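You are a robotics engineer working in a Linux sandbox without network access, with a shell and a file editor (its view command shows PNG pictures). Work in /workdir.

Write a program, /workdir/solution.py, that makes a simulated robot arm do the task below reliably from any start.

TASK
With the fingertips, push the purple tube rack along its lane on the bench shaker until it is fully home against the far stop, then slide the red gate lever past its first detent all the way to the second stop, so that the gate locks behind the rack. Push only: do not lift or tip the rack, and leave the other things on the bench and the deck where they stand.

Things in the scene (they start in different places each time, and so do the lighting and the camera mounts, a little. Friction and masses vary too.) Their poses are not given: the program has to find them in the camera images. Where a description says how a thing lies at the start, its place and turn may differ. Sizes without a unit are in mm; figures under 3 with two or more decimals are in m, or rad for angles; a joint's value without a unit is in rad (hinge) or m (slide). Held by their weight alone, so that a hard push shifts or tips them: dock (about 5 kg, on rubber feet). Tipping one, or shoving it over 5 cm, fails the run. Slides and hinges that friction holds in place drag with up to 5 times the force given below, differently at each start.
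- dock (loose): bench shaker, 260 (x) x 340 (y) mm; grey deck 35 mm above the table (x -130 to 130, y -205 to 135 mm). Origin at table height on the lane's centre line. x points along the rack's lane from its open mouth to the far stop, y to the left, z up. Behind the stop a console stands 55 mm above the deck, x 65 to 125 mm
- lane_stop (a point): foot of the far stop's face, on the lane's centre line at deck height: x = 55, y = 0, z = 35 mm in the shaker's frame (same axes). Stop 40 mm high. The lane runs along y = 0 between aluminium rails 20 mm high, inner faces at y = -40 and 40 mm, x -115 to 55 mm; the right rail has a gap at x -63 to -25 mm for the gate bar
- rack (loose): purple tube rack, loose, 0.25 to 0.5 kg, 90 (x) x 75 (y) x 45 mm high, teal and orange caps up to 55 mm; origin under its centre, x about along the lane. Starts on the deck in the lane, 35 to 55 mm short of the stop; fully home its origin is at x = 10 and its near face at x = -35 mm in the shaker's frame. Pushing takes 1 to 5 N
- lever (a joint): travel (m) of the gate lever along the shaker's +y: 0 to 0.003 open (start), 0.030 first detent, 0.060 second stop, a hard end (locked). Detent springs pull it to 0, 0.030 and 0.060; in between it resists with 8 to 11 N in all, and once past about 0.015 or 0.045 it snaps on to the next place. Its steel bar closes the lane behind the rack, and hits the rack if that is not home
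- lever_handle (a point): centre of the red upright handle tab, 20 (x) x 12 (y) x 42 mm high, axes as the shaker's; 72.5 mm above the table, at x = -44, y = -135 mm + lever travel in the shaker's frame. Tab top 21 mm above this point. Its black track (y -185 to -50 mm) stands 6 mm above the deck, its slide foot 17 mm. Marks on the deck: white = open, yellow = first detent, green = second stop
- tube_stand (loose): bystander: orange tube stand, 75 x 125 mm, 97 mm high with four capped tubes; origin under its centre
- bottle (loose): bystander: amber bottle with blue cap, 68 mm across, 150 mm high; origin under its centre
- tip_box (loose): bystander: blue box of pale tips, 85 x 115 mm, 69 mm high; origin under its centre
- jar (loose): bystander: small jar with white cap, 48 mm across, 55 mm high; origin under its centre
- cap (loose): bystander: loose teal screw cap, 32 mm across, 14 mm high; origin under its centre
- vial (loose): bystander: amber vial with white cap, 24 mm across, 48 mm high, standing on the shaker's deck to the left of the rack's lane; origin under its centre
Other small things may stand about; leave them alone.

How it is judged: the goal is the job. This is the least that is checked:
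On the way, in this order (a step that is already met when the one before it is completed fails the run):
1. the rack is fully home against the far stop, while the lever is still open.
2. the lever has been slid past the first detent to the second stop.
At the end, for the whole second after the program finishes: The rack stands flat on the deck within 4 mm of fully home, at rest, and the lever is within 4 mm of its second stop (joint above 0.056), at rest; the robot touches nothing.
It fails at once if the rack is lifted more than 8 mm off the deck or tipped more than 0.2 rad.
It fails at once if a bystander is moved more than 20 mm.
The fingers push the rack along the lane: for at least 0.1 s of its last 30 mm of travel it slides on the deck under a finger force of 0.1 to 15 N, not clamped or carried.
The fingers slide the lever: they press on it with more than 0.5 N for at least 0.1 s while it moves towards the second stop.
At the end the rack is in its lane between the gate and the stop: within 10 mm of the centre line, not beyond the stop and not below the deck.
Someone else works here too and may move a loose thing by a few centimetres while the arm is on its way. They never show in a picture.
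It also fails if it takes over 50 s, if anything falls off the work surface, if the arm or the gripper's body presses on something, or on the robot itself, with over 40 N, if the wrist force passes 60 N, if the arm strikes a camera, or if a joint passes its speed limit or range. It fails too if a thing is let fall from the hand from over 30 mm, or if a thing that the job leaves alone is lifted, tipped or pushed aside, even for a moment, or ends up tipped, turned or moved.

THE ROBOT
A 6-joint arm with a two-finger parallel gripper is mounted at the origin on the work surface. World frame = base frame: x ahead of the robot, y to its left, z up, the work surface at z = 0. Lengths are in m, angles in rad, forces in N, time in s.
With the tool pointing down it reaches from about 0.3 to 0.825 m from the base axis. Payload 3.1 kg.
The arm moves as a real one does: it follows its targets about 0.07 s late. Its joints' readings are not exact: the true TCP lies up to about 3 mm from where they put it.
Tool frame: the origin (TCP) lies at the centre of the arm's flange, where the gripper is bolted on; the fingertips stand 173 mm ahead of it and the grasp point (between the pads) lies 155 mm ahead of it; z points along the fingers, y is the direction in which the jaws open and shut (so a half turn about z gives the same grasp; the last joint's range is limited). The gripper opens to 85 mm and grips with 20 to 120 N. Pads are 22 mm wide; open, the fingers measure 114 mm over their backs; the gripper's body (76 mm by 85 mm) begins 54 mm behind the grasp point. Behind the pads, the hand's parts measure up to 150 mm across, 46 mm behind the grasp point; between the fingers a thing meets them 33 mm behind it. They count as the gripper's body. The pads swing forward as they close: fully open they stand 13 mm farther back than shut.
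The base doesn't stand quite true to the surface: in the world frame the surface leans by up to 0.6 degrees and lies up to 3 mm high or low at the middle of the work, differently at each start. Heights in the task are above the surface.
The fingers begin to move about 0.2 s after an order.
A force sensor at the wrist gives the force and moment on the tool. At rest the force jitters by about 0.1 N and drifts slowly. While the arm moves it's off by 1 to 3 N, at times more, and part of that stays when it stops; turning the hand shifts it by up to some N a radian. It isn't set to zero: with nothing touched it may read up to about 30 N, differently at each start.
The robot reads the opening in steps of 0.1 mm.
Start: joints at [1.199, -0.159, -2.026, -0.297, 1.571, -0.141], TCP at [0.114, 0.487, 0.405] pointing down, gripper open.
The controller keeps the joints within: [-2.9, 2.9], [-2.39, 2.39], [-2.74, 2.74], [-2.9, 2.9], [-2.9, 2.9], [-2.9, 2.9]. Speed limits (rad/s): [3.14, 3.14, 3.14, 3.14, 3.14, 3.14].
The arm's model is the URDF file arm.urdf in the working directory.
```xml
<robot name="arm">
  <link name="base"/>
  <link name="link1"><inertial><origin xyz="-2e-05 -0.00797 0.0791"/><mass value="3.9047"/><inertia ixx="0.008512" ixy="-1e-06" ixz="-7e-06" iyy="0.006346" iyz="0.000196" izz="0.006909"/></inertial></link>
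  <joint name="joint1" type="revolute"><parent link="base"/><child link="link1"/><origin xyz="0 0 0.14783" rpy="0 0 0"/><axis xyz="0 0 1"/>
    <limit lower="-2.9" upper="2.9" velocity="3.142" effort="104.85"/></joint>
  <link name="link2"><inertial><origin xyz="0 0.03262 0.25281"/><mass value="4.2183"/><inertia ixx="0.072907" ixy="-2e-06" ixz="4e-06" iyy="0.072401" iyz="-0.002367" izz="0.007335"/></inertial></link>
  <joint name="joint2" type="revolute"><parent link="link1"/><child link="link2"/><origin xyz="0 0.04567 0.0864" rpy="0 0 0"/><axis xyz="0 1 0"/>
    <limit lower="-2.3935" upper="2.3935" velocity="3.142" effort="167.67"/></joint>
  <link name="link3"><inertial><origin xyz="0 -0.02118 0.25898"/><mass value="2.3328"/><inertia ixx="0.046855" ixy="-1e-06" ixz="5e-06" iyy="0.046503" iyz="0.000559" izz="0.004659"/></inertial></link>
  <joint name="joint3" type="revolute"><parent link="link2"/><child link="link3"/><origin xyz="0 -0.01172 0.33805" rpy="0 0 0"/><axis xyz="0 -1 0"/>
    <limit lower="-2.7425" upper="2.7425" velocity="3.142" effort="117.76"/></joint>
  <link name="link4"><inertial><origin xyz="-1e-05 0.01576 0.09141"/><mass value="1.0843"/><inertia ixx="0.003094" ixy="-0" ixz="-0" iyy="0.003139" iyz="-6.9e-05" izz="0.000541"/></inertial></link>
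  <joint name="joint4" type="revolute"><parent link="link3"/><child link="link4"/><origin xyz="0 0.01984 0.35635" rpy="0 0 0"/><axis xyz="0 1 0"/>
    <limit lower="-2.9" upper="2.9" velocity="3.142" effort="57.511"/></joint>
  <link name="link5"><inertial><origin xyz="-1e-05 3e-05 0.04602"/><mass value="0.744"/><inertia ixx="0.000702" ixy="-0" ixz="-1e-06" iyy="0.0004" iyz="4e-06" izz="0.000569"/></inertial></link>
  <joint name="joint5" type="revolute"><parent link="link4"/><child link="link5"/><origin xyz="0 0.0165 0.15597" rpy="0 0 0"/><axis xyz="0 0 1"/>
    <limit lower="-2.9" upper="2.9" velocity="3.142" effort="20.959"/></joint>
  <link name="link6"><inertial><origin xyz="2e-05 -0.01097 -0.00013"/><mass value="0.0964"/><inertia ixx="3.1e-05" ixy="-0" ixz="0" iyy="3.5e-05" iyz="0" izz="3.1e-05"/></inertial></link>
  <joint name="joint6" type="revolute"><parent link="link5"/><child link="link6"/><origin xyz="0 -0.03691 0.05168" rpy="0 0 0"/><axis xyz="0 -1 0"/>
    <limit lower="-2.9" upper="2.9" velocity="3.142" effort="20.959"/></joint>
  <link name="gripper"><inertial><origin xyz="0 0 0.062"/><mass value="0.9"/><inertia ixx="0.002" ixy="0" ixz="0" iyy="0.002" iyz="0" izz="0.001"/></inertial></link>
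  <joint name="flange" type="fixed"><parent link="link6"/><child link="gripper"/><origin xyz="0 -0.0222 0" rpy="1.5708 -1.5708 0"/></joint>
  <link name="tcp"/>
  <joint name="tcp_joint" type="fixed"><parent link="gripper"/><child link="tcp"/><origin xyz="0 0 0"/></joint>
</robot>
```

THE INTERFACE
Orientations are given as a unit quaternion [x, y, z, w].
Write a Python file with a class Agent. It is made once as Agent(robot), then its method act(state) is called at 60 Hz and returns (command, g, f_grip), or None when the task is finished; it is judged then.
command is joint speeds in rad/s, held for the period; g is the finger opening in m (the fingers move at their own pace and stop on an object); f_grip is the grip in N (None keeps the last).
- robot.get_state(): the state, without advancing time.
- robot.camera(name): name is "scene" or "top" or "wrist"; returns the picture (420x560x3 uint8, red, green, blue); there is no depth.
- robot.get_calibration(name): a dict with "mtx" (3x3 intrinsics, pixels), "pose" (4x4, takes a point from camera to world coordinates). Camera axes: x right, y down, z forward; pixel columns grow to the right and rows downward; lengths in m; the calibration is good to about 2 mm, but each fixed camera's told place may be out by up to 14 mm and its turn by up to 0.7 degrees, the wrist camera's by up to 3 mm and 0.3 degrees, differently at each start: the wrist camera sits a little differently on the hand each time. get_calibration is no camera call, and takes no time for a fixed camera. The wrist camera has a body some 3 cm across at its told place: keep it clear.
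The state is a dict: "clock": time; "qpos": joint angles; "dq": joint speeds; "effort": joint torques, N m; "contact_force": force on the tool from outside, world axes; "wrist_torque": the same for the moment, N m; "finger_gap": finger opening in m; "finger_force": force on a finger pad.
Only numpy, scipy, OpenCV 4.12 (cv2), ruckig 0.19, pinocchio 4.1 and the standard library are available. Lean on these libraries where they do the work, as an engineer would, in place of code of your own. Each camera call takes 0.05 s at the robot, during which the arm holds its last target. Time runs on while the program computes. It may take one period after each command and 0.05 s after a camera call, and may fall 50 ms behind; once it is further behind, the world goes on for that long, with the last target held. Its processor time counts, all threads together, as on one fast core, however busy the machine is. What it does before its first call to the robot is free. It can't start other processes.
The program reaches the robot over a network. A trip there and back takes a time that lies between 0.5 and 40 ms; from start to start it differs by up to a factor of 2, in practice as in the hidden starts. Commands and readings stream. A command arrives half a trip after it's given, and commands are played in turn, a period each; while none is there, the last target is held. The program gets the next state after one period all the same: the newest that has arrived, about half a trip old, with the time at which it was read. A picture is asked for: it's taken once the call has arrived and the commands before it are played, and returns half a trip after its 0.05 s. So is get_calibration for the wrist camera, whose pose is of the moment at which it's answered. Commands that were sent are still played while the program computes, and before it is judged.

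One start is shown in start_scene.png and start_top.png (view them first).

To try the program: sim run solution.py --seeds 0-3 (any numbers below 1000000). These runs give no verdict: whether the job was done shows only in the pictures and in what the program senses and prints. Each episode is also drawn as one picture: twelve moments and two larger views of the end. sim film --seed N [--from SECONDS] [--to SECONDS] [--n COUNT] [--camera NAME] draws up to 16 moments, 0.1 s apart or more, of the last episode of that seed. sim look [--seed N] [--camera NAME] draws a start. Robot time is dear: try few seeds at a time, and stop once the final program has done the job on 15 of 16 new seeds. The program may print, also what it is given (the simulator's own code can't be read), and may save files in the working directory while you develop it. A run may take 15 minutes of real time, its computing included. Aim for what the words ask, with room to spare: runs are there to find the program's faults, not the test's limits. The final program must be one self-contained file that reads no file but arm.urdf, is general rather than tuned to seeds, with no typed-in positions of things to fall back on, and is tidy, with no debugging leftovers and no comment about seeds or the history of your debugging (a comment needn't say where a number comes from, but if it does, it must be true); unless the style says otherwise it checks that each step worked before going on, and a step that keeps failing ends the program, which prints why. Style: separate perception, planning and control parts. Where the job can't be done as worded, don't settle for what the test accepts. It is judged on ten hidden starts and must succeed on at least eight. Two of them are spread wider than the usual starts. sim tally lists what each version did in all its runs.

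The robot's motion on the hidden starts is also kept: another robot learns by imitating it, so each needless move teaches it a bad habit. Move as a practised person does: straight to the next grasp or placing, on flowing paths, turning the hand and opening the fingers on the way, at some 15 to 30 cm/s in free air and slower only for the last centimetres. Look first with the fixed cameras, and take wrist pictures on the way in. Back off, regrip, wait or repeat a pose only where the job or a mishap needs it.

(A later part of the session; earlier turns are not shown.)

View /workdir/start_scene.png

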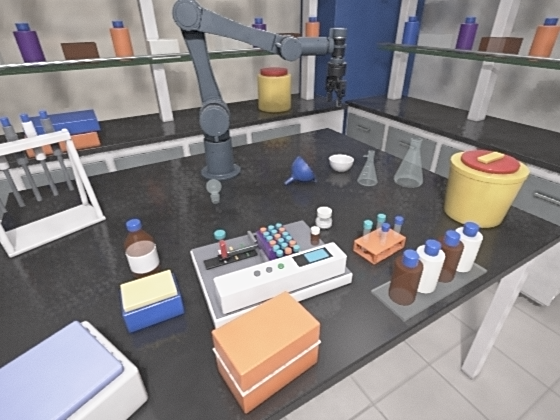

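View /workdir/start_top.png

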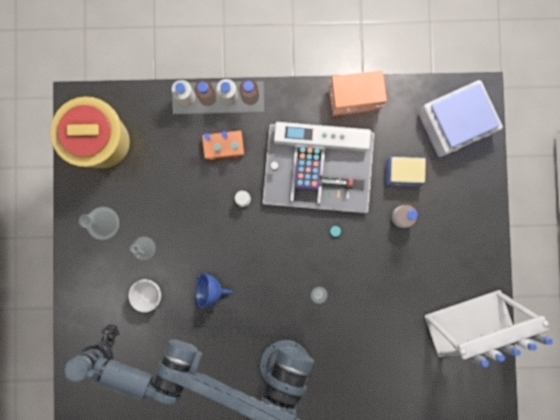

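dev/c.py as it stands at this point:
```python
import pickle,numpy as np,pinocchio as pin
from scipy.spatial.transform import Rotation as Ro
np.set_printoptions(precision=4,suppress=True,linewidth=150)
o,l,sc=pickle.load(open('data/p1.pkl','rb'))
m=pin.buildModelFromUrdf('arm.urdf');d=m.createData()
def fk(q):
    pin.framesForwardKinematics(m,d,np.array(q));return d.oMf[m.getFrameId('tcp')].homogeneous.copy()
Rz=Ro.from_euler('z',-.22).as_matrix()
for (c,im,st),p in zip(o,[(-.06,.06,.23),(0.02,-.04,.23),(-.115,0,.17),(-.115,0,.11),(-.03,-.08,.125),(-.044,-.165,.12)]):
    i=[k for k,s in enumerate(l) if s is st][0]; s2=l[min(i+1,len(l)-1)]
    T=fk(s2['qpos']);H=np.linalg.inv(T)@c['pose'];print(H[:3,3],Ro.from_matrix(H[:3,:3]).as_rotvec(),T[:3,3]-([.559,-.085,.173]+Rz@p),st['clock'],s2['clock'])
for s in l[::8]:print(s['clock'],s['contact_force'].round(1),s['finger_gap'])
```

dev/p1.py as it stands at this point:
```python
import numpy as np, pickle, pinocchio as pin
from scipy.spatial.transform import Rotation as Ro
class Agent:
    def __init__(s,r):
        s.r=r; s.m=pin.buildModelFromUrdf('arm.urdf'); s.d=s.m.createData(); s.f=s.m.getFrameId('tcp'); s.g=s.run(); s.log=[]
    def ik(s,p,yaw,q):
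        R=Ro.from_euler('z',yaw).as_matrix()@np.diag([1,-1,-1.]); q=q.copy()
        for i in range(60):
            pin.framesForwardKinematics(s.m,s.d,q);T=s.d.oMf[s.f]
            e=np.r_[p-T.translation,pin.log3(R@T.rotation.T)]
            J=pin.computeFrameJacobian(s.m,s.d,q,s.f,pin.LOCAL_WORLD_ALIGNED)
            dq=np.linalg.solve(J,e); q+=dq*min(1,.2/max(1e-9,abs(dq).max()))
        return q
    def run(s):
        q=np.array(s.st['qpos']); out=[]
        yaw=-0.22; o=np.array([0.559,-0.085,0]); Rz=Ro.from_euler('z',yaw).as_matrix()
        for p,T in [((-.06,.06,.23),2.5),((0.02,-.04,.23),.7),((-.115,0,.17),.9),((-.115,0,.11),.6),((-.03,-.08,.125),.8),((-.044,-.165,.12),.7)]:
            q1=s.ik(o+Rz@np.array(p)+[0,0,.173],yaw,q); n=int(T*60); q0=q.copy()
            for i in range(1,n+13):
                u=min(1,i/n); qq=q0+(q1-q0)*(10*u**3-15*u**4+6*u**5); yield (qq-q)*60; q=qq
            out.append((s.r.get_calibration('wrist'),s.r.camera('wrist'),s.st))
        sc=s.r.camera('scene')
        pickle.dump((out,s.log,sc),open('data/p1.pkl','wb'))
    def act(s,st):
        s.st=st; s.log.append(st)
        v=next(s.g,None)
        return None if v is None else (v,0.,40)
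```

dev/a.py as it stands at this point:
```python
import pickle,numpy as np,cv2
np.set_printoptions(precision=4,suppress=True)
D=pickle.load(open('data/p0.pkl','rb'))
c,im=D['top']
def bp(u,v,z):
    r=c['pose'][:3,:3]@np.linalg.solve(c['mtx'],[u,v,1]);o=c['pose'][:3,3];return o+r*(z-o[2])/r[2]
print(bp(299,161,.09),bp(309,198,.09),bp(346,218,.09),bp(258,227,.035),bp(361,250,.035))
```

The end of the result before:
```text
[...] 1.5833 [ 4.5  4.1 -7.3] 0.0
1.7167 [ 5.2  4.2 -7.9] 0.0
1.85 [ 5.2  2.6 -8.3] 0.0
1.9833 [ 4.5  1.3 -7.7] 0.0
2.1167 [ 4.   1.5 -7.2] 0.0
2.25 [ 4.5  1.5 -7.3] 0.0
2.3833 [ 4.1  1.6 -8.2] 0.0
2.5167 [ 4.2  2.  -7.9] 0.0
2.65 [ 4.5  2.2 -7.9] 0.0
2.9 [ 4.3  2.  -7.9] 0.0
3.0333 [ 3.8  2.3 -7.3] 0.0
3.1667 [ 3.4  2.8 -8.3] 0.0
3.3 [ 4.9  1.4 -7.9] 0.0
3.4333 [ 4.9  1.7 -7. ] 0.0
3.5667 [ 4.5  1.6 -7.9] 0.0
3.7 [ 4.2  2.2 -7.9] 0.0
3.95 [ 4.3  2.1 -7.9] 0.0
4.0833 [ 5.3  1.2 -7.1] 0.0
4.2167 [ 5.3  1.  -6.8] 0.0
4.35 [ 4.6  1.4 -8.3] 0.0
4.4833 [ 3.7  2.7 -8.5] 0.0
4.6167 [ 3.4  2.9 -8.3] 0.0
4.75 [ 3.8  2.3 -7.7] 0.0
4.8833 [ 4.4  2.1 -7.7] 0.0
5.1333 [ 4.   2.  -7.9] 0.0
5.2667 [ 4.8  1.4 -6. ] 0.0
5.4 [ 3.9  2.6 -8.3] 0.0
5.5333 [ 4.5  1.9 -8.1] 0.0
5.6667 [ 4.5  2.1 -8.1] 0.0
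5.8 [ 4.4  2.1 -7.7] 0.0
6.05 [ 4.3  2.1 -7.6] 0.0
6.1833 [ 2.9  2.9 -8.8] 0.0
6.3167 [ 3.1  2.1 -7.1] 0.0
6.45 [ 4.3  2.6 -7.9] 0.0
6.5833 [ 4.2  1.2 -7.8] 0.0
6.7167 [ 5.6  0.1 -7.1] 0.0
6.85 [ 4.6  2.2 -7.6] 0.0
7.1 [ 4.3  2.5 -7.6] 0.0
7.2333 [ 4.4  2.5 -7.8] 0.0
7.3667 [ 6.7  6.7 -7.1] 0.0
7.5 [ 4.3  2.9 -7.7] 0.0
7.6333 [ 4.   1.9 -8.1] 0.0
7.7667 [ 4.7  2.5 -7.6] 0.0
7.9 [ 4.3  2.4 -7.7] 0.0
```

```bash
cd /workdir; cat >> dev/c.py <<'E'
print()
for s in l:
    if 7.0<s['clock']<7.9 : print(s['clock'],s['contact_force'].round(1),fk(s['qpos'])[:3,3],s['dq'].round(2))
for s in l[:14]:print(s['clock'],s['qpos'])
F=np.array([s['contact_force'] for s in l]);print(F[170:].std(0),np.diff(F[170:],axis=0).std(0))
E
python dev/c.py | tail -72
```

```text
7.1 [ 4.3  2.5 -7.6] 0.0
7.2333 [ 4.4  2.5 -7.8] 0.0
7.3667 [ 6.7  6.7 -7.1] 0.0
7.5 [ 4.3  2.9 -7.7] 0.0
7.6333 [ 4.   1.9 -8.1] 0.0
7.7667 [ 4.7  2.5 -7.6] 0.0
7.9 [ 4.3  2.4 -7.7] 0.0

7.0833 [ 4.2  1.9 -7.8] [ 0.5133 -0.1597  0.3024] [ 0.02 -0.    0.01  0.    0.02 -0.  ]
7.1 [ 4.3  2.5 -7.6] [ 0.5134 -0.1595  0.3024] [ 0.02 -0.    0.01  0.    0.01 -0.  ]
7.1167 [ 4.1  2.3 -7.6] [ 0.5135 -0.1593  0.3024] [0.02 0.   0.01 0.   0.01 0.  ]
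7.1333 [ 4.   2.3 -7.6] [ 0.5135 -0.1592  0.3025] [ 0.02 -0.    0.    0.    0.   -0.  ]
7.15 [ 4.2  2.4 -7.6] [ 0.5136 -0.1591  0.3025] [ 0.01 -0.    0.    0.    0.   -0.01]
7.1667 [ 4.3  2.4 -7.4] [ 0.5137 -0.1589  0.3025] [ 0.01  0.    0.   -0.    0.   -0.01]
7.1833 [ 4.1  2.4 -7.6] [ 0.5137 -0.1589  0.3025] [ 0.01  0.    0.    0.01  0.   -0.02]
7.2 [ 4.2  2.4 -7.8] [ 0.5137 -0.1588  0.3025] [ 0.    0.    0.    0.    0.   -0.03]
7.2167 [ 4.2  2.4 -7.8] [ 0.5137 -0.1587  0.3026] [ 0.    0.    0.   -0.    0.   -0.05]
7.2333 [ 4.4  2.5 -7.8] [ 0.5138 -0.1587  0.3026] [ 0.   -0.    0.   -0.    0.01 -0.07]
7.25 [ 4.3  2.3 -8. ] [ 0.5138 -0.1587  0.3026] [-0.   0.  -0.  -0.   0.  -0.1]
7.2667 [ 4.1  2.4 -7.9] [ 0.5137 -0.1588  0.3026] [-0.01 -0.   -0.    0.    0.   -0.12]
7.2833 [ 4.5  2.3 -7.8] [ 0.5137 -0.1588  0.3026] [-0.01  0.    0.    0.    0.   -0.15]
7.3 [ 4.3  2.2 -7.9] [ 0.5137 -0.1589  0.3025] [-0.01  0.    0.    0.01  0.   -0.18]
7.3167 [ 4.6  2.6 -7.8] [ 0.5137 -0.159   0.3026] [-0.03 -0.01  0.    0.    0.06 -0.2 ]
7.3333 [ 4.4  3.9 -7.9] [ 0.5135 -0.1596  0.3026] [-0.18 -0.01 -0.01  0.    0.6  -0.23]
7.35 [ 5.   3.6 -6.9] [ 0.513  -0.1613  0.3026] [-0.28  0.01  0.01  0.   -0.06 -0.26]
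7.3667 [ 6.7  6.7 -7.1] [ 0.5121 -0.1642  0.3025] [-0.37  0.02  0.01 -0.   -0.15 -0.28]
7.3833 [ 4.4  2.4 -7.1] [ 0.5111 -0.1676  0.3023] [-0.41  0.02 -0.    0.    0.02 -0.3 ]
7.4 [ 4.   2.1 -6.8] [ 0.5099 -0.1711  0.302 ] [-0.41  0.03 -0.01  0.   -0.01 -0.33]
7.4167 [ 3.6  2.3 -7.6] [ 0.5088 -0.1745  0.3018] [-0.4   0.03 -0.    0.   -0.   -0.35]
7.4333 [ 4.1  2.7 -7.9] [ 0.5076 -0.1779  0.3015] [-0.4   0.03  0.    0.    0.01 -0.37]
7.45 [ 4.   3.  -7.9] [ 0.5065 -0.1812  0.3013] [-0.4   0.03  0.   -0.   -0.   -0.38]
7.4667 [ 4.   2.8 -7.7] [ 0.5053 -0.1846  0.3011] [-0.4   0.02  0.    0.   -0.01 -0.39]
7.4833 [ 4.5  3.  -7.8] [ 0.5041 -0.188   0.301 ] [-0.41  0.02 -0.   -0.04  0.01 -0.4 ]
7.5 [ 4.3  2.9 -7.7] [ 0.5028 -0.1915  0.3009] [-0.43  0.03 -0.   -0.04  0.04 -0.4 ]
7.5167 [ 4.5  2.2 -7.9] [ 0.5015 -0.1952  0.3008] [-0.44  0.02  0.   -0.04 -0.02 -0.41]
7.5333 [ 4.7  2.8 -7.9] [ 0.5001 -0.1989  0.3008] [-0.44  0.02  0.   -0.04 -0.02 -0.4 ]
7.55 [ 5.   2.1 -7.9] [ 0.4987 -0.2026  0.3008] [-0.43  0.02  0.   -0.04  0.01 -0.39]
7.5667 [ 4.5  2.1 -8.3] [ 0.4973 -0.2063  0.3007] [-0.43  0.03  0.   -0.04 -0.   -0.38]
7.5833 [ 5.1  2.  -8.2] [ 0.4958 -0.2098  0.3007] [-0.43  0.03  0.   -0.04 -0.   -0.37]
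7.6 [ 4.4  2.2 -8.2] [ 0.4944 -0.2133  0.3006] [-0.42  0.02 -0.   -0.04 -0.01 -0.35]
7.6167 [ 4.3  1.9 -8.2] [ 0.493  -0.2168  0.3005] [-0.41  0.02  0.   -0.04  0.   -0.33]
7.6333 [ 4.   1.9 -8.1] [ 0.4915 -0.2201  0.3005] [-0.4   0.02 -0.   -0.03  0.   -0.31]
7.65 [ 3.7  1.5 -8. ] [ 0.4901 -0.2234  0.3004] [-0.4   0.02  0.   -0.03 -0.   -0.29]
7.6667 [ 3.6  2.1 -8.5] [ 0.4886 -0.2267  0.3004] [-0.39  0.01 -0.   -0.04 -0.   -0.26]
7.6833 [ 3.4  1.9 -7.7] [ 0.4872 -0.2298  0.3004] [-0.38  0.01  0.   -0.04  0.   -0.24]
7.7 [ 4.   1.6 -8.4] [ 0.4859 -0.2328  0.3004] [-0.31  0.02  0.01 -0.05 -0.26 -0.21]
7.7167 [-0.7 -6.4 -7.9] [ 0.4848 -0.2352  0.3004] [-0.2   0.01 -0.   -0.04 -0.27 -0.18]
7.7333 [ 4.3  2.3 -7.6] [ 0.4841 -0.2365  0.3004] [-0.11  0.01 -0.   -0.03 -0.03 -0.15]
7.75 [ 1.9 -1.1 -7.7] [ 0.4838 -0.2372  0.3005] [-0.07  0.    0.   -0.03  0.14 -0.12]
7.7667 [ 4.7  2.5 -7.6] [ 0.4836 -0.2377  0.3005] [-0.06  0.   -0.01 -0.04  0.1  -0.1 ]
7.7833 [ 4.9  2.7 -7.7] [ 0.4834 -0.2381  0.3005] [-0.06 -0.   -0.02 -0.03  0.04 -0.07]
7.8 [ 4.4  2.1 -7.4] [ 0.4831 -0.2385  0.3005] [-0.06 -0.   -0.02 -0.02 -0.01 -0.05]
7.8167 [ 4.4  2.  -7.6] [ 0.4828 -0.2389  0.3003] [-0.04  0.01 -0.02 -0.02 -0.01 -0.04]
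7.8333 [ 4.2  1.7 -7.5] [ 0.4826 -0.2392  0.3001] [-0.02  0.   -0.02 -0.01 -0.07 -0.02]
7.85 [ 4.4  1.7 -7.6] [ 0.4824 -0.2392  0.2999] [ 0.01  0.   -0.03 -0.01 -0.1  -0.02]
7.8667 [ 3.6  0.9 -7.6] [ 0.4824 -0.2391  0.2997] [ 0.   -0.   -0.03 -0.01  0.06 -0.01]
7.8833 [ 4.5  2.5 -7.5] [ 0.4823 -0.239   0.2995] [ 0.01  0.   -0.02 -0.01  0.   -0.01]
0.0 [ 1.1993 -0.1585 -2.0329 -0.2894  1.5726 -0.141 ]
0.0 [ 1.1993 -0.1585 -2.0329 -0.2894  1.5726 -0.141 ]
0.0167 [ 1.1993 -0.1585 -2.0329 -0.2894  1.5726 -0.141 ]
0.0333 [ 1.1993 -0.1585 -2.0329 -0.2894  1.5726 -0.141 ]
0.05 [ 1.1993 -0.1585 -2.0329 -0.2894  1.5726 -0.141 ]
0.0667 [ 1.1993 -0.1585 -2.0329 -0.2894  1.5726 -0.141 ]
0.0833 [ 1.1993 -0.1585 -2.0329 -0.2894  1.5726 -0.141 ]
0.1 [ 1.1993 -0.1586 -2.0329 -0.2894  1.5726 -0.141 ]
0.1167 [ 1.1993 -0.1586 -2.0329 -0.2894  1.5726 -0.141 ]
0.1333 [ 1.1993 -0.1586 -2.0329 -0.2894  1.5726 -0.141 ]
0.15 [ 1.1993 -0.1586 -2.0329 -0.2894  1.5726 -0.141 ]
0.1667 [ 1.1993 -0.1586 -2.0329 -0.2894  1.5726 -0.141 ]
0.1833 [ 1.1993 -0.1586 -2.0329 -0.2894  1.5726 -0.141 ]
0.2 [ 1.1992 -0.1586 -2.0329 -0.2894  1.5726 -0.141 ]
[0.6912 1.1602 0.4702] [0.6455 1.2888 0.3349]
```

```bash
cd /workdir; cat > dev/d.py <<'E'
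import pickle,numpy as np,sys
sys.path.insert(0,'dev');import p1
np.set_printoptions(precision=4,suppress=True,linewidth=150)
o,l,sc=pickle.load(open('data/p1.pkl','rb'))
class R:
    def get_calibration(s,n):pass
    def camera(s,n):pass
p1.pickle=type('x',(),{'dump':staticmethod(lambda *a:0)});p1.open=lambda *a:0
a=p1.Agent(R());q=l[0]['qpos'].copy();Q=[]
for s in l:
    r=a.act(s)
    if r is None:break
    q=q+r[0]/60;Q.append(q)
for i in range(6,len(Q),6):print(i,l[i]['clock'],(l[i]['qpos']-Q[i-6])*1000,((Q[i-5]-Q[i-6])*60).round(2))
E
python dev/d.py
```

```text
6 0.0833 [-0.0035 -0.0523 -0.0015 -0.0018 -0.0037  0.0017] [-0.  0.  0. -0. -0.  0.]
12 0.1833 [ 1.2664 -0.1083 -0.0451  0.0214  0.0256 -0.1822] [-0.04  0.    0.   -0.   -0.    0.01]
18 0.2833 [ 5.8577 -0.2685 -0.3072 -0.6074  0.0221 -1.121 ] [-0.11  0.    0.   -0.   -0.    0.02]
24 0.3833 [ 6.2439 -0.6904  0.3555 -3.0173  1.3818 -1.5423] [-0.21  0.01  0.01 -0.   -0.    0.03]
30 0.4833 [ 5.5367 -1.6782  2.8027 -4.7804  0.3962 -1.1963] [-0.33  0.01  0.01 -0.   -0.    0.05]
36 0.5833 [ 5.636  -2.8997  3.6756 -5.0326  0.3287 -1.354 ] [-0.45  0.01  0.01 -0.01 -0.    0.07]
42 0.6833 [ 6.6341 -4.5445  3.6024 -4.9417  0.4014 -1.5533] [-0.57  0.02  0.02 -0.01 -0.    0.08]
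48 0.7833 [ 7.8805 -6.3446  3.709  -5.0296  0.4919 -1.7493] [-0.69  0.02  0.02 -0.01 -0.    0.1 ]
54 0.8833 [ 9.0476 -6.6713  3.6547 -4.9597  0.5756 -1.9381] [-0.8   0.03  0.02 -0.01 -0.    0.12]
60 0.9833 [10.0692 -6.7523  3.6335 -4.9618  0.6833 -2.1086] [-0.89  0.03  0.03 -0.01 -0.    0.13]
66 1.0833 [10.8693 -6.7567  3.6379 -4.9614  0.7887 -2.2513] [-0.96  0.03  0.03 -0.01 -0.    0.14]
72 1.1833 [11.4013 -6.7463  3.6461 -4.965   0.2057 -2.3655] [-1.    0.03  0.03 -0.01 -0.    0.15]
78 1.2833 [11.6676 -6.7221  3.6551 -4.9637  0.1637 -2.435 ] [-1.02  0.03  0.03 -0.01 -0.    0.15]
84 1.3833 [11.6375 -6.6914  3.6632 -4.9669  0.1045 -2.4694] [-1.01  0.03  0.03 -0.01 -0.    0.15]
90 1.4833 [11.3269 -6.6659  3.6665 -4.9657  0.0497 -2.4612] [-0.98  0.03  0.03 -0.01 -0.    0.14]
96 1.5833 [10.474  -6.6388  3.6683 -4.9669  0.0349 -2.415 ] [-0.93  0.03  0.03 -0.01 -0.    0.13]
102 1.6833 [ 7.5488 -6.6216  3.6703 -4.9641  0.0298 -2.3279] [-0.85  0.03  0.03 -0.01 -0.    0.12]
108 1.7833 [ 0.5293 -6.593   3.68   -4.9683  0.0245 -2.2045] [-0.75  0.02  0.02 -0.01 -0.    0.11]
114 1.8833 [-1.2151 -6.5537  3.6601 -4.9483 -6.5017 -2.0517] [-0.64  0.02  0.02 -0.01 -0.    0.09]
120 1.9833 [-2.7449 -6.5131  3.6842 -4.9679 -7.9258 -1.8694] [-0.51  0.02  0.02 -0.01 -0.    0.07]
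126 2.0833 [-4.1571 -6.4841  3.6974 -4.9745 -7.8067 -1.6768] [-0.39  0.01  0.01 -0.01 -0.    0.06]
132 2.1833 [-5.5349 -6.4567  3.7204 -4.987  -7.7698 -1.4756] [-0.27  0.01  0.01 -0.   -0.    0.04]
138 2.2833 [-5.3897 -5.3339  4.4388 -5.7153 -7.7338 -0.9732] [-0.16  0.01  0.   -0.   -0.    0.02]
144 2.3833 [-3.9682 -3.5018  5.2504 -6.2862 -6.6002 -0.5984] [-0.07  0.    0.   -0.   -0.    0.01]
150 2.4833 [-2.4746 -2.0534  5.8111 -6.6684 -4.8506 -0.3342] [-0.01  0.    0.   -0.   -0.    0.  ]
156 2.5833 [-1.9339 -1.1427  6.1764 -6.9289 -3.7358 -0.1641] [0. 0. 0. 0. 0. 0.]
162 2.6833 [-1.9306 -0.6132  6.4007 -7.0911 -3.0735 -0.0929] [0. 0. 0. 0. 0. 0.]
168 2.9 [-1.8802 -0.0943  6.7135 -7.2401 -2.3252 -0.0216] [-0.01  0.01  0.01 -0.    0.   -0.01]
174 3.0 [ 4.9205 -0.6996  6.2738 -7.1547 -2.1773  3.6162] [-0.17  0.19  0.19 -0.    0.   -0.17]
180 3.1 [13.388  -3.2103  4.2204 -6.9597  5.013   4.4328] [-0.36  0.43  0.43 -0.    0.   -0.36]
186 3.2 [14.7036 -5.1876  1.921  -6.946   6.1666  6.7594] [-0.47  0.56  0.55 -0.    0.   -0.47]
192 3.3 [14.1109 -5.5612  1.1995 -7.5547  6.2912  8.0553] [-0.44  0.51  0.51 -0.    0.   -0.44]
198 3.4 [ 7.8641 -3.8464  2.0632 -7.5126  6.2986  7.6365] [-0.27  0.32  0.31 -0.    0.   -0.27]
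204 3.5 [-0.5592 -0.8961  4.3148 -7.4889 -0.7217  4.9066] [-0.07  0.08  0.08 -0.    0.   -0.07]
210 3.6 [-0.9964  0.3808  6.4883 -7.4963 -0.6819  1.8228] [0. 0. 0. 0. 0. 0.]
216 3.7 [ 0.3516  0.3262  6.7584 -7.4704 -1.3468  0.8811] [0. 0. 0. 0. 0. 0.]
222 3.9167 [ 0.8088  0.3032  6.8401 -7.4897 -1.3569  0.3588] [ 0.   -0.01 -0.01 -0.   -0.    0.  ]
228 4.0167 [-0.2881  4.8932 13.4644 -7.6341 -1.3488 -0.5614] [ 0.03 -0.16 -0.24 -0.08 -0.    0.03]
234 4.1167 [-5.3452  7.6704 17.4201 -6.977  -1.7716 -4.5608] [ 0.06 -0.4  -0.58 -0.18 -0.    0.06]
240 4.2167 [-6.5164 10.2763 21.2666 -5.6334 -1.5528 -4.6903] [ 0.09 -0.6  -0.88 -0.28 -0.    0.09]
246 4.3167 [-6.9307 11.6383 24.3431 -4.4843 -1.5418 -5.0534] [ 0.11 -0.7  -1.03 -0.33 -0.    0.11]
252 4.4167 [-6.7501 11.5933 25.2843 -3.6919 -1.5454 -5.2384] [ 0.1  -0.67 -0.97 -0.31 -0.    0.1 ]
258 4.5167 [-4.1439 10.1501 23.8237 -3.5447 -1.5548 -5.1889] [ 0.08 -0.51 -0.74 -0.24 -0.    0.08]
264 4.6167 [ 4.0368  7.5354 20.4173 -4.1109  0.2579 -4.9202] [ 0.04 -0.28 -0.41 -0.13 -0.    0.04]
270 4.7167 [ 3.0024  4.588  16.2389 -5.5958 -1.0176 -3.8934] [ 0.01 -0.07 -0.1  -0.03 -0.    0.01]
276 4.8167 [ 2.9355  2.0729 11.7259 -7.1233  0.3622 -2.3384] [0. 0. 0. 0. 0. 0.]
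282 4.9167 [ 3.0044  1.3681  9.873  -7.4429 -0.4442 -1.4948] [0. 0. 0. 0. 0. 0.]
288 5.1333 [ 3.0141  0.4737  7.7565 -7.4535 -1.2668 -0.6006] [ 0.    0.01 -0.01 -0.02  0.    0.  ]
294 5.2333 [ 2.3396 -4.7462  8.2374 -8.3061 -1.306  -0.396 ] [ 0.    0.18 -0.13 -0.31  0.    0.  ]
300 5.3333 [ 1.5488 -8.3334  9.6816 -4.5453 -1.3204 -0.3585] [ 0.    0.37 -0.26 -0.63  0.    0.  ]
306 5.4333 [ 1.173  -9.9215 10.4451 -0.439  -1.3211 -0.3568] [ 0.    0.41 -0.29 -0.7   0.    0.  ]
312 5.5333 [ 0.9562 -9.1858  9.7062  0.9701 -1.3248 -0.3578] [ 0.    0.29 -0.2  -0.49  0.    0.  ]
318 5.6333 [ 0.8746 -6.8075  8.0212 -1.6014 -1.3237 -0.358 ] [ 0.    0.08 -0.06 -0.14  0.    0.  ]
324 5.7333 [ 0.6571 -3.9297  7.1029 -6.5315 -1.3237 -0.3608] [0. 0. 0. 0. 0. 0.]
330 5.8333 [ 0.3929 -2.7756  7.1208 -7.5508 -1.6937 -0.3594] [0. 0. 0. 0. 0. 0.]
336 6.05 [-0.145  -0.9667  7.1278 -7.5831 -1.9414 -0.345 ] [-0.    0.01  0.01  0.    0.   -0.  ]
342 6.15 [ 0.2944 -1.0829  0.9723 -8.7737 -1.908   3.0442] [-0.09  0.14  0.18  0.04  0.   -0.09]
348 6.25 [  1.5655  -2.216   -2.9858 -13.1155   3.4252   4.195 ] [-0.21  0.34  0.42  0.08  0.   -0.21]
354 6.35 [  2.8487  -4.191   -4.5435 -14.0072   3.1854   5.5937] [-0.3   0.48  0.6   0.12  0.   -0.3 ]
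360 6.45 [  3.3359  -5.2116  -5.838  -14.5383   3.1605   6.6346] [-0.32  0.51  0.63  0.13  0.   -0.32]
366 6.55 [  2.6313  -4.8322  -5.4853 -14.733    3.127    6.8948] [-0.26  0.42  0.52  0.1   0.   -0.26]
372 6.65 [ -2.7513  -3.1631  -3.6972 -14.4912   3.1345   6.252 ] [-0.15  0.24  0.3   0.06  0.   -0.15]
378 6.75 [ -9.2041  -0.8167  -0.3408 -12.5967  -5.6577   4.039 ] [-0.04  0.06  0.07  0.01  0.   -0.04]
384 6.85 [ -6.6611   0.1983   3.0749 -10.3843  -3.6779   1.8643] [0. 0. 0. 0. 0. 0.]
390 6.95 [-6.5718  0.1917  4.4633 -9.2124 -3.7327  1.0572] [0. 0. 0. 0. 0. 0.]
396 7.1667 [-2.7217  0.1859  5.9178 -8.0643 -2.705   0.2827] [-0.01  0.   -0.   -0.    0.   -0.01]
402 7.2667 [ 3.3245 -0.1351  6.31   -7.4561 -2.3948  0.0835] [-0.15  0.01 -0.01 -0.02  0.   -0.15]
408 7.3667 [14.7438 -1.1043  7.4658 -5.2402  4.3398  1.5412] [-0.33  0.02 -0.02 -0.03  0.   -0.33]
414 7.4667 [12.8108 -0.7903  9.1407 -1.305   3.344   3.5988] [-0.43  0.02 -0.02 -0.04  0.   -0.43]
420 7.5667 [12.313  -0.7792 11.1298 -0.9466  3.6805  4.7678] [-0.39  0.02 -0.02 -0.04  0.   -0.39]
426 7.6667 [ 5.0007 -0.6646 12.6582 -1.0366  3.6975  4.3717] [-0.24  0.01 -0.01 -0.02  0.   -0.24]
432 7.7667 [-0.1785 -0.4052 13.3554 -3.1498 -2.7783  2.4856] [-0.06  0.   -0.   -0.01  0.   -0.06]
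438 7.8667 [-1.2822 -0.327  11.2481 -4.7241 -4.6426  0.3619] [0. 0. 0. 0. 0. 0.]
```

```bash
cd /workdir; cat > solution.py <<'E'
"""Push the tube rack home on the bench shaker, then slide the gate lever to its second stop.

Perception  finds the shaker by matching a drawn model of it to a picture, and reads the
            rack and the lever off the same picture.
Planning    says where the fingertips go, and joins overlapping strokes into a flowing path.
Control     streams the path to the joints, watches the wrist force and runs the job.

Units are m, rad, N and s, except in the table of the shaker's parts.
"""
from collections import deque
from dataclasses import dataclass, replace

import cv2
import numpy as np
import pinocchio as pin
import ruckig
from scipy.interpolate import CubicHermiteSpline
from scipy.ndimage import map_coordinates
from scipy.optimize import least_squares

cv2.setNumThreads(1)

PERIOD = 1 / 60
EXPOSURE = 0.05             # time a camera call takes at the robot
START_JOINTS = np.array([1.199, -0.159, -2.026, -0.297, 1.571, -0.141])
JOINT_RANGE = np.array([2.9, 2.39, 2.74, 2.9, 2.9, 2.9])
FINGER_LENGTH = 0.173
PAD_HALF_WIDTH = 0.011

# In the shaker's frame.
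DECK_Z = 0.035
RACK_TOP_Z = 0.080
RACK_HOME = -0.035          # x of the rack's near face when it is home
RACK_FARTHEST_OUT = -0.090  # the same, at the widest start
HANDLE_X, HANDLE_Y, HANDLE_Z = -0.044, -0.135, 0.0725
HANDLE_HALF_THICKNESS = 0.006
LEVER_LOCKED = 0.060


class Failure(Exception):
    """The job cannot go on; the message says why."""


def rot_z(angle):
    c, s = np.cos(angle), np.sin(angle)
    return np.array([[c, -s, 0.0], [s, c, 0.0], [0.0, 0.0, 1.0]])


# ======================================================================== perception

@dataclass(frozen=True)
class Shaker:
    """What is known of the shaker: its frame, the rack's near face and the lever's travel."""
    origin: np.ndarray
    yaw: float
    rack_face: float = RACK_FARTHEST_OUT
    travel: float = 0.0

    def to_world(self, point):
        return self.origin + rot_z(self.yaw) @ point

    def to_local(self, point):
        return (point - self.origin) @ rot_z(self.yaw)


class Picture:
    """A Lab image with its calibration; rows from `clear_rows` down are left out."""

    def __init__(self, rgb, mtx, pose, clear_rows=None):
        self.lab = cv2.cvtColor(rgb[:clear_rows], cv2.COLOR_RGB2LAB)
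        self.eye = pose[:3, 3]
        self.axis = pose[:3, 2]
        self.projection = mtx @ np.linalg.inv(pose)[:3]


class Grid:
    """Square cells over a level rectangle of the shaker's frame: columns along x, rows along y."""

    def __init__(self, x_range, y_range, cell):
        self.cell = cell
        self.corner = np.array([x_range[0], y_range[0]])
        self.size = (round(np.ptp(x_range) / cell) + 1, round(np.ptp(y_range) / cell) + 1)

    def to_metres(self, cells):
        return self.corner + self.cell * np.asarray(cells)

    def to_cells(self, xy):
        return (xy - self.corner) / self.cell

    def widened(self, cells):
        low, high = self.to_metres([[-cells, -cells], np.add(self.size, cells - 1)])
        return Grid((low[0], high[0]), (low[1], high[1]), self.cell)

    def sample(self, picture, shaker, height):
        """The picture laid out on the grid at this height, and the mask of the cells it covers."""
        plane = np.zeros((4, 3))
        plane[:3, :2] = self.cell * rot_z(shaker.yaw)[:, :2]
        plane[:, 2] = [*shaker.to_world([*self.corner, height]), 1.0]
        warp, flags = picture.projection @ plane, cv2.INTER_LINEAR | cv2.WARP_INVERSE_MAP
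        lab = cv2.warpPerspective(picture.lab, warp, self.size, flags=flags,
                                  borderMode=cv2.BORDER_REPLICATE)
        covered = cv2.warpPerspective(np.ones(picture.lab.shape[:2], np.uint8), warp, self.size,
                                      flags=flags)
        return lab, cv2.erode(covered, np.ones((3, 3), np.uint8)) > 0


BENCH, GREY, BLACK, WHITE = (75, 75, 75), (155, 160, 165), (65, 65, 65), (220, 220, 220)
METAL, GREEN, YELLOW = (195, 195, 198), (95, 165, 105), (230, 200, 120)
BLUE, RED, PURPLE = (105, 165, 200), (195, 70, 70), (95, 75, 125)


def shaker_parts(travel):
    """Boxes (x0, x1, y0, y1, z0, z1 in mm; colour) in the order in which to draw them.

    The purple box is all the room the rack may take up, wherever it stands in its lane.
    """
    t = 1000 * travel
    marks = ((-75, GREEN), (-105, YELLOW), (-135, WHITE))
    return [
        ((-130, 130, -205, 135, 33, 35), GREY),
        ((-115, 55, -38, 38, 35, 35), BLACK),
        *(((-91, -69, y - 3, y + 3, 35, 35), colour) for y, colour in marks),
        ((-60, -28, -185, -50, 35, 41), BLACK),
        *(((-41, -29, y - 1.5, y + 1.5, 41, 41), colour) for y, colour in marks),
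        ((-115, 55, 40, 46, 35, 55), METAL),
        ((-115, -63, -46, -40, 35, 55), METAL),
        ((-25, 55, -46, -40, 35, 55), METAL),
        ((-48, -40, t - 129, t - 45, 54, 60), METAL),
        ((55, 65, -46, 46, 35, 75), METAL),
        ((-100, 55, -38, 38, 35, 85), PURPLE),
        ((65, 125, -185, 115, 35, 90), WHITE),
        ((75, 115, -5, 85, 90, 90), BLACK),
        ((80, 110, 25, 76, 90, 90), BLUE),
        ((88, 102, -48, -34, 92, 92), GREEN),
        ((-54, -34, t - 141, t - 129, 52, 93.5), RED),
    ]


def draw_shaker(grid, shaker, eye):
    """The shaker as `eye` would see it, laid out at deck height; and the cells fit to compare."""
    eye = shaker.to_local(eye)
    rgb = np.empty((*grid.size[::-1], 3), np.uint8)
    rgb[:] = BENCH
    rack_room = np.zeros(rgb.shape[:2], np.uint8)
    for box, colour in shaker_parts(shaker.travel):
        corners = np.array([(x, y, z) for x in box[:2] for y in box[2:4] for z in box[4:]])
        rays = corners / 1000 - eye
        on_deck = eye[:2] + rays[:, :2] * (DECK_Z - eye[2]) / rays[:, 2:]
        outline = cv2.convexHull(np.round(16 * grid.to_cells(on_deck)).astype(np.int32))
        cv2.fillConvexPoly(rgb, outline, colour, cv2.LINE_AA, shift=4)
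        if colour == PURPLE:
            cv2.fillConvexPoly(rack_room, outline, 1, shift=4)
    return cv2.cvtColor(rgb, cv2.COLOR_RGB2LAB), rack_room == 0


def contrast(lab, mask):
    """Local contrast in each Lab channel, squashed to +-1 so that the lighting hardly matters."""
    lab = lab.astype(np.float32)
    detail = cv2.GaussianBlur(lab, (5, 5), 0.9) - cv2.GaussianBlur(lab, (15, 15), 3.0)
    return np.tanh(detail / np.float32([16, 6, 6])) * mask[..., None]


def deck_grid(cell):
    return Grid((-0.145, 0.145), (-0.220, 0.150), cell)


def search_shaker(picture, guess, reach, turns, cell):
    """The best match to the model within `reach` of the guess, over the given turns from it."""
    grid, margin = deck_grid(cell), round(reach / cell)
    model = contrast(*draw_shaker(grid, guess, picture.eye))
    matches = []
    for turn in turns:
        trial = replace(guess, yaw=guess.yaw + turn)
        seen = contrast(*grid.widened(margin).sample(picture, trial, DECK_Z))
        _, score, _, place = cv2.minMaxLoc(cv2.matchTemplate(seen, model, cv2.TM_CCORR))
        shift = cell * (np.array(place) - margin)
        matches.append((score, replace(trial, origin=trial.to_world([*shift, 0.0]))))
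    return max(matches, key=lambda match: match[0])[1]


def refine_shaker(picture, guess, cell, fit_height):
    """Fit place, turn and perhaps height closely. Returns the shaker and the match's correlation."""
    grid = deck_grid(cell)
    lab, covered = grid.sample(picture, guess, DECK_Z)
    drawn, comparable = draw_shaker(grid, guess, picture.eye)
    seen, model = contrast(lab, covered), contrast(drawn, comparable & covered)
    edges = np.argwhere(np.abs(model) > 0.2)
    if len(edges) < 300:
        return guess, 0.0
    rows, cols, channels = edges[::1 + len(edges) // 2500].T
    wanted = model[rows, cols, channels]
    eye = guess.to_local(picture.eye)
    points = grid.to_metres(np.c_[cols, rows])

    def found(change):
        """Contrast under the model's edges with the shaker shifted, turned and perhaps raised."""
        rise = change[3] if fit_height else 0.0
        xy = points @ rot_z(change[2])[:2, :2].T + change[:2]
        xy = eye[:2] + (xy - eye[:2]) * (eye[2] - DECK_Z) / (eye[2] - DECK_Z - rise)
        col, row = grid.to_cells(xy).T
        return map_coordinates(seen, [row, col, channels], order=1, output=float)

    unit = cell * np.array([1, 1, 10, 2] if fit_height else [1, 1, 10])
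    change = unit * least_squares(lambda steps: found(unit * steps) - wanted, np.zeros(len(unit)),
                                  xtol=1e-2, max_nfev=12).x
    origin = guess.to_world([*change[:2], change[3] if fit_height else 0.0])
    match = found(change)
    correlation = match @ wanted / (np.linalg.norm(match) * np.linalg.norm(wanted) + 1e-9)
    return replace(guess, origin=origin, yaw=guess.yaw + change[2]), correlation


def find_shaker(picture):
    """Find the shaker anywhere around the middle of a picture from above; None if not there."""
    middle = picture.eye - picture.axis * picture.eye[2] / picture.axis[2]
    shaker = search_shaker(picture, Shaker(middle, 0.0), 0.35, np.radians(range(-72, 73, 6)), 0.007)
    for cell in (0.006, 0.003):
        shaker, correlation = refine_shaker(picture, shaker, cell, fit_height=False)
    return shaker if correlation > 0.5 else None


def track_shaker(picture, guess):
    """Find the shaker near the guess in a wrist picture; None if it is not there."""
    shaker = search_shaker(picture, guess, 0.09, np.radians(range(-12, 13, 6)), 0.004)
    for cell in (0.003, 0.0015):
        shaker, correlation = refine_shaker(picture, shaker, cell, fit_height=cell < 0.002)
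    return shaker if correlation > 0.5 else None


def measure_rack(picture, shaker):
    """x of the rack's near face, from where its purple top begins; None if that is not in view."""
    grid = Grid((-0.160, 0.020), (-0.032, 0.032), 0.0005)
    lab, covered = grid.sample(picture, shaker, RACK_TOP_Z)
    purple = (lab[..., 1] > 140) & (lab[..., 2] < 116) & covered
    purple = cv2.morphologyEx(purple.astype(np.uint8), cv2.MORPH_OPEN, np.ones((3, 3), np.uint8))
    rows = np.flatnonzero(purple.any(axis=1))
    starts = purple[rows].argmax(axis=1)
    starts = starts[covered[rows, np.maximum(starts - 4, 0)]]
    if len(starts) < 20:
        return None
    return grid.to_metres([np.percentile(starts, 30) - 0.5, 0])[0]


def measure_lever(picture, shaker):
    """The lever's travel, from the middle of its red handle; None if that is not all in view."""
    grid = Grid((HANDLE_X - 0.04, HANDLE_X + 0.04), (HANDLE_Y - 0.04, HANDLE_Y + 0.09), 0.001)
    lab, covered = grid.sample(picture, shaker, HANDLE_Z)
    a, b = lab[..., 1] - 128.0, lab[..., 2] - 128.0
    red = (a > 16) & (b > 0) & (b < 0.85 * a)
    count, labels, stats, centres = cv2.connectedComponentsWithStats(red.astype(np.uint8))
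    if count < 2:
        return None
    handle = 1 + stats[1:, cv2.CC_STAT_AREA].argmax()
    if stats[handle, cv2.CC_STAT_AREA] < 150 or not covered[labels == handle].all():
        return None
    return grid.to_metres(centres[handle])[1] - HANDLE_Y


# ======================================================================== planning
#PLAN
E
cat > dev/t.py <<'E'
import sys,pickle,time;sys.path.insert(0,'.')
from solution import *
import solution as S
np.set_printoptions(precision=4,suppress=True,linewidth=150)
orig=S.refine_shaker
def rs(*a,**k):
    r=orig(*a,**k);S.last=r[1];return r
S.refine_shaker=rs
D=pickle.load(open('data/p0.pkl','rb'));c,im=D['top']
for i in [1,2,3,4,7,8,9,10,11,12,13,14]:
    im=cv2.imread(f'pics/look_{i}.png')[...,::-1].copy();t=time.time();s=find_shaker(Picture(im,c['mtx'],c['pose']));print(s and (s.origin,round(s.yaw,3)),round(S.last,2),round(time.time()-t,3))
o,l,sc=pickle.load(open('data/p1.pkl','rb'))
rng=np.random.default_rng(0)
for c,im,st in o:
    p=Picture(im,c['mtx'],c['pose'],262)
    for k in range(5):
        g=Shaker(np.array([.553,-.092,0])+rng.uniform(-.06,.06,3)*[1,1,0]*(k>0),-.24+rng.uniform(-.15,.15)*(k>0))
        t=time.time();s=track_shaker(p,g);print(s and (s.origin,round(s.yaw,4),measure_rack(p,s),measure_lever(p,s)),round(S.last,2),round(time.time()-t,3))
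    print()
E
OMP_NUM_THREADS=1 python dev/t.py | sed 's/np.float64//g'
```

```text
(array([ 0.5625, -0.0845,  0.    ]), (-0.209)) 0.6 0.212
(array([0.4863, 0.1213, 0.    ]), (0.209)) 0.68 0.107
(array([ 0.6044, -0.0218,  0.    ]), (-0.209)) 0.64 0.101
(array([ 0.5105, -0.0055,  0.    ]), (0.0)) 0.7 0.107
None 0.45 0.102
(array([0.533 , 0.0327, 0.    ]), (-0.105)) 0.73 0.105
(array([ 0.5318, -0.0105,  0.    ]), (-0.084)) 0.79 0.111
(array([ 0.5286, -0.0572,  0.    ]), (-0.193)) 0.73 0.1
(array([0.509, 0.017, 0.   ]), (0.105)) 0.76 0.095
(array([ 0.6209, -0.0057,  0.    ]), (0.146)) 0.7 0.101
(array([0.5686, 0.0788, 0.    ]), (-0.209)) 0.73 0.097
(array([ 0.5033, -0.0934,  0.    ]), (-0.209)) 0.56 0.099
(array([ 0.5528, -0.0926, -0.0017]), (-0.2464), (-0.07525), (-0.0003490445859872793)) 0.7 0.046
(array([ 0.5528, -0.0925, -0.0017]), (-0.2459), (-0.07525), (-0.0003847133757961807)) 0.7 0.043
(array([ 0.5526, -0.0926, -0.0016]), (-0.2474), (-0.07525), (-0.0003753213367609365)) 0.67 0.043
(array([ 0.5529, -0.0926, -0.0012]), (-0.2462), (-0.07525), (-0.0001306017925736258)) 0.69 0.042
(array([ 0.5528, -0.0927, -0.0014]), (-0.2465), (-0.07525), (-9.47503201024491e-05)) 0.69 0.038

(array([ 0.5514, -0.0904, -0.0055]), (-0.2419), (-0.015750000000000014), None) 0.78 0.037
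None 0.43 0.041
(array([ 0.5516, -0.0903, -0.0058]), (-0.2389), (-0.015899999999999997), None) 0.78 0.045
(array([ 0.5512, -0.0896, -0.0058]), (-0.2407), (-0.015250000000000014), None) 0.79 0.043
(array([ 0.5513, -0.0899, -0.006 ]), (-0.2384), (-0.015750000000000014), None) 0.78 0.04

(array([ 0.5521, -0.0918, -0.0048]), (-0.2394), (-0.07475), (-0.002136752136752129)) 0.79 0.04
(array([ 0.5523, -0.0918, -0.0048]), (-0.2397), (-0.07475), (-0.0022314285714285786)) 0.79 0.04
(array([ 0.552 , -0.092 , -0.0052]), (-0.2404), (-0.07475), (-0.0020315638450502105)) 0.8 0.045
(array([ 0.5519, -0.0922, -0.0052]), (-0.2413), (-0.07475), (-0.0019899999999999918)) 0.81 0.041
(array([ 0.552 , -0.0917, -0.0055]), (-0.2413), (-0.07475), (-0.00257857142857143)) 0.8 0.047

(array([ 0.5515, -0.0926, -0.0027]), (-0.2352), (-0.07375), None) 0.75 0.041
(array([ 0.5523, -0.093 , -0.0027]), (-0.2413), (-0.07475), None) 0.77 0.046
(array([ 0.5518, -0.0925, -0.0027]), (-0.2371), (-0.07425), None) 0.78 0.045
(array([ 0.5524, -0.0933, -0.0027]), (-0.2441), (-0.07475), None) 0.77 0.042
(array([ 0.5525, -0.0935, -0.0026]), (-0.2484), (-0.07525), None) 0.76 0.041

(array([ 0.5535, -0.0896, -0.0026]), (-0.2452), (0.005750000000000005), None) 0.64 0.041
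(array([ 0.5533, -0.089 , -0.0013]), (-0.2404), (0.0062500000000000056), None) 0.64 0.046
(array([ 0.5538, -0.0889, -0.0014]), (-0.244), (0.005750000000000005), None) 0.64 0.042
(array([ 0.5533, -0.0895, -0.0021]), (-0.2427), (0.005750000000000005), None) 0.64 0.045
None 0.24 0.038

None 0.31 0.043
(array([ 0.5503, -0.0883,  0.007 ]), (-0.2056), None, None) 0.5 0.046
(array([ 0.5512, -0.0889,  0.0031]), (-0.2226), None, None) 0.53 0.045
None 0.3 0.041
None 0.45 0.044
```

```bash
cd /workdir; python - <<'E'
s=open('solution.py').read()
a=s.index("    wanted = model[rows");b=s.index("def find_shaker")
s=s[:a]+'''    wanted = model[rows, cols, channels] / np.linalg.norm(model[rows, cols, channels])
    eye = guess.to_local(picture.eye)
    points = grid.to_metres(np.c_[cols, rows])
    unit = cell * np.array([1, 1, 10, 2 if fit_height else 0])

    def misfit(steps):
        """Seen less drawn contrast along the model's edges, the shaker shifted, turned and raised."""
        x, y, turn, rise = unit * steps
        xy = points @ rot_z(turn)[:2, :2].T + (x, y)
        xy = eye[:2] + (xy - eye[:2]) * (eye[2] - DECK_Z) / (eye[2] - DECK_Z - rise)
        col, row = grid.to_cells(xy).T
        found = map_coordinates(seen, [row, col, channels], order=1, output=float)
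        return found / (np.linalg.norm(found) + 1e-9) - wanted

    def slopes(steps):
        return np.column_stack([misfit(steps + h) - misfit(steps - h) for h in np.eye(4) / 2])

    fit = least_squares(misfit, np.zeros(4), slopes, ftol=1e-3, max_nfev=7)
    x, y, turn, rise = unit * fit.x
    return replace(guess, origin=guess.to_world([x, y, rise]), yaw=guess.yaw + turn), 1 - fit.cost


'''+s[b:]
s=s.replace("starts - 4, 0)]]","starts - 40, 0)]]")
open('solution.py','w').write(s)
E
OMP_NUM_THREADS=1 python dev/t.py | sed 's/np.float64//g'
```

```text
(array([ 0.5615, -0.0874,  0.    ]), (-0.249)) 0.8 0.218
(array([0.4847, 0.1177, 0.    ]), (0.233)) 0.78 0.124
(array([ 0.6035, -0.0216,  0.    ]), (-0.232)) 0.72 0.116
(array([ 0.5085, -0.0031,  0.    ]), (0.003)) 0.75 0.122
(array([0.6289, 0.114 , 0.    ]), (-0.235)) 0.71 0.123
(array([0.5331, 0.0298, 0.    ]), (-0.108)) 0.8 0.118
(array([ 0.5315, -0.0106,  0.    ]), (-0.084)) 0.81 0.117
(array([ 0.5262, -0.0565,  0.    ]), (-0.181)) 0.78 0.123
(array([0.5078, 0.0145, 0.    ]), (0.104)) 0.81 0.118
(array([ 0.621 , -0.0058,  0.    ]), (0.149)) 0.74 0.12
(array([0.568 , 0.0792, 0.    ]), (-0.216)) 0.74 0.113
(array([ 0.5026, -0.0893,  0.    ]), (-0.237)) 0.75 0.123
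(array([ 0.5528, -0.0926, -0.0014]), (-0.246), (-0.07525), (-0.00015236875800256344)) 0.69 0.052
(array([ 0.5528, -0.0926, -0.0015]), (-0.2471), (-0.07525), (-0.00027948717948717006)) 0.68 0.049
(array([ 0.553 , -0.0926, -0.0014]), (-0.2461), (-0.07525), (-0.000276568501920621)) 0.69 0.052
(array([ 0.553 , -0.0927, -0.0014]), (-0.2472), (-0.07525), (-0.0002307692307692566)) 0.69 0.051
(array([ 0.5529, -0.0926, -0.0013]), (-0.2462), (-0.07525), (-0.0002240717029449446)) 0.71 0.052

(array([ 0.5512, -0.0903, -0.006 ]), (-0.2403), None, None) 0.8 0.049
(array([ 0.5514, -0.0905, -0.0062]), (-0.2405), None, None) 0.8 0.054
(array([ 0.5513, -0.0904, -0.0061]), (-0.239), None, None) 0.79 0.049
(array([ 0.5514, -0.0903, -0.006 ]), (-0.2395), None, None) 0.79 0.053
(array([ 0.5514, -0.0905, -0.006 ]), (-0.2397), None, None) 0.78 0.059

(array([ 0.5521, -0.0917, -0.0055]), (-0.2407), (-0.07475), (-0.00230272596843617)) 0.79 0.055
(array([ 0.5523, -0.0921, -0.0047]), (-0.2415), (-0.07475), (-0.0019050359712230458)) 0.79 0.048
(array([ 0.552 , -0.0917, -0.005 ]), (-0.2387), (-0.07475), (-0.0021390070921985804)) 0.79 0.049
(array([ 0.552 , -0.0917, -0.0051]), (-0.2388), (-0.07475), (-0.0021576704545454573)) 0.81 0.05
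(array([ 0.552 , -0.0918, -0.0052]), (-0.2396), (-0.07475), (-0.002116809116809115)) 0.8 0.048

(array([ 0.5524, -0.0933, -0.0028]), (-0.2455), (-0.07475), None) 0.77 0.049
(array([ 0.552 , -0.093 , -0.0026]), (-0.2419), (-0.07425), None) 0.76 0.05
(array([ 0.551 , -0.0923, -0.0028]), (-0.2346), (-0.07325), None) 0.77 0.054
(array([ 0.5523, -0.0933, -0.0029]), (-0.2454), (-0.07475), None) 0.76 0.051
(array([ 0.5524, -0.0933, -0.0029]), (-0.2462), (-0.07475), None) 0.76 0.051

(array([ 0.5534, -0.0895, -0.0022]), (-0.2422), (0.006750000000000006), None) 0.64 0.052
(array([ 0.5533, -0.0895, -0.0022]), (-0.242), (0.0072500000000000064), None) 0.64 0.054
(array([ 0.5538, -0.0889, -0.0014]), (-0.2425), (0.006750000000000006), None) 0.64 0.052
(array([ 0.5534, -0.0888, -0.0007]), (-0.2397), (0.0072500000000000064), None) 0.63 0.049
(array([ 0.5533, -0.0895, -0.0027]), (-0.241), (0.006750000000000006), None) 0.64 0.054

None 0.48 0.05
(array([ 0.5504, -0.0883,  0.0077]), (-0.2041), None, None) 0.5 0.052
(array([ 0.551 , -0.0889,  0.0035]), (-0.2192), None, None) 0.54 0.052
None 0.46 0.051
None 0.44 0.046
```

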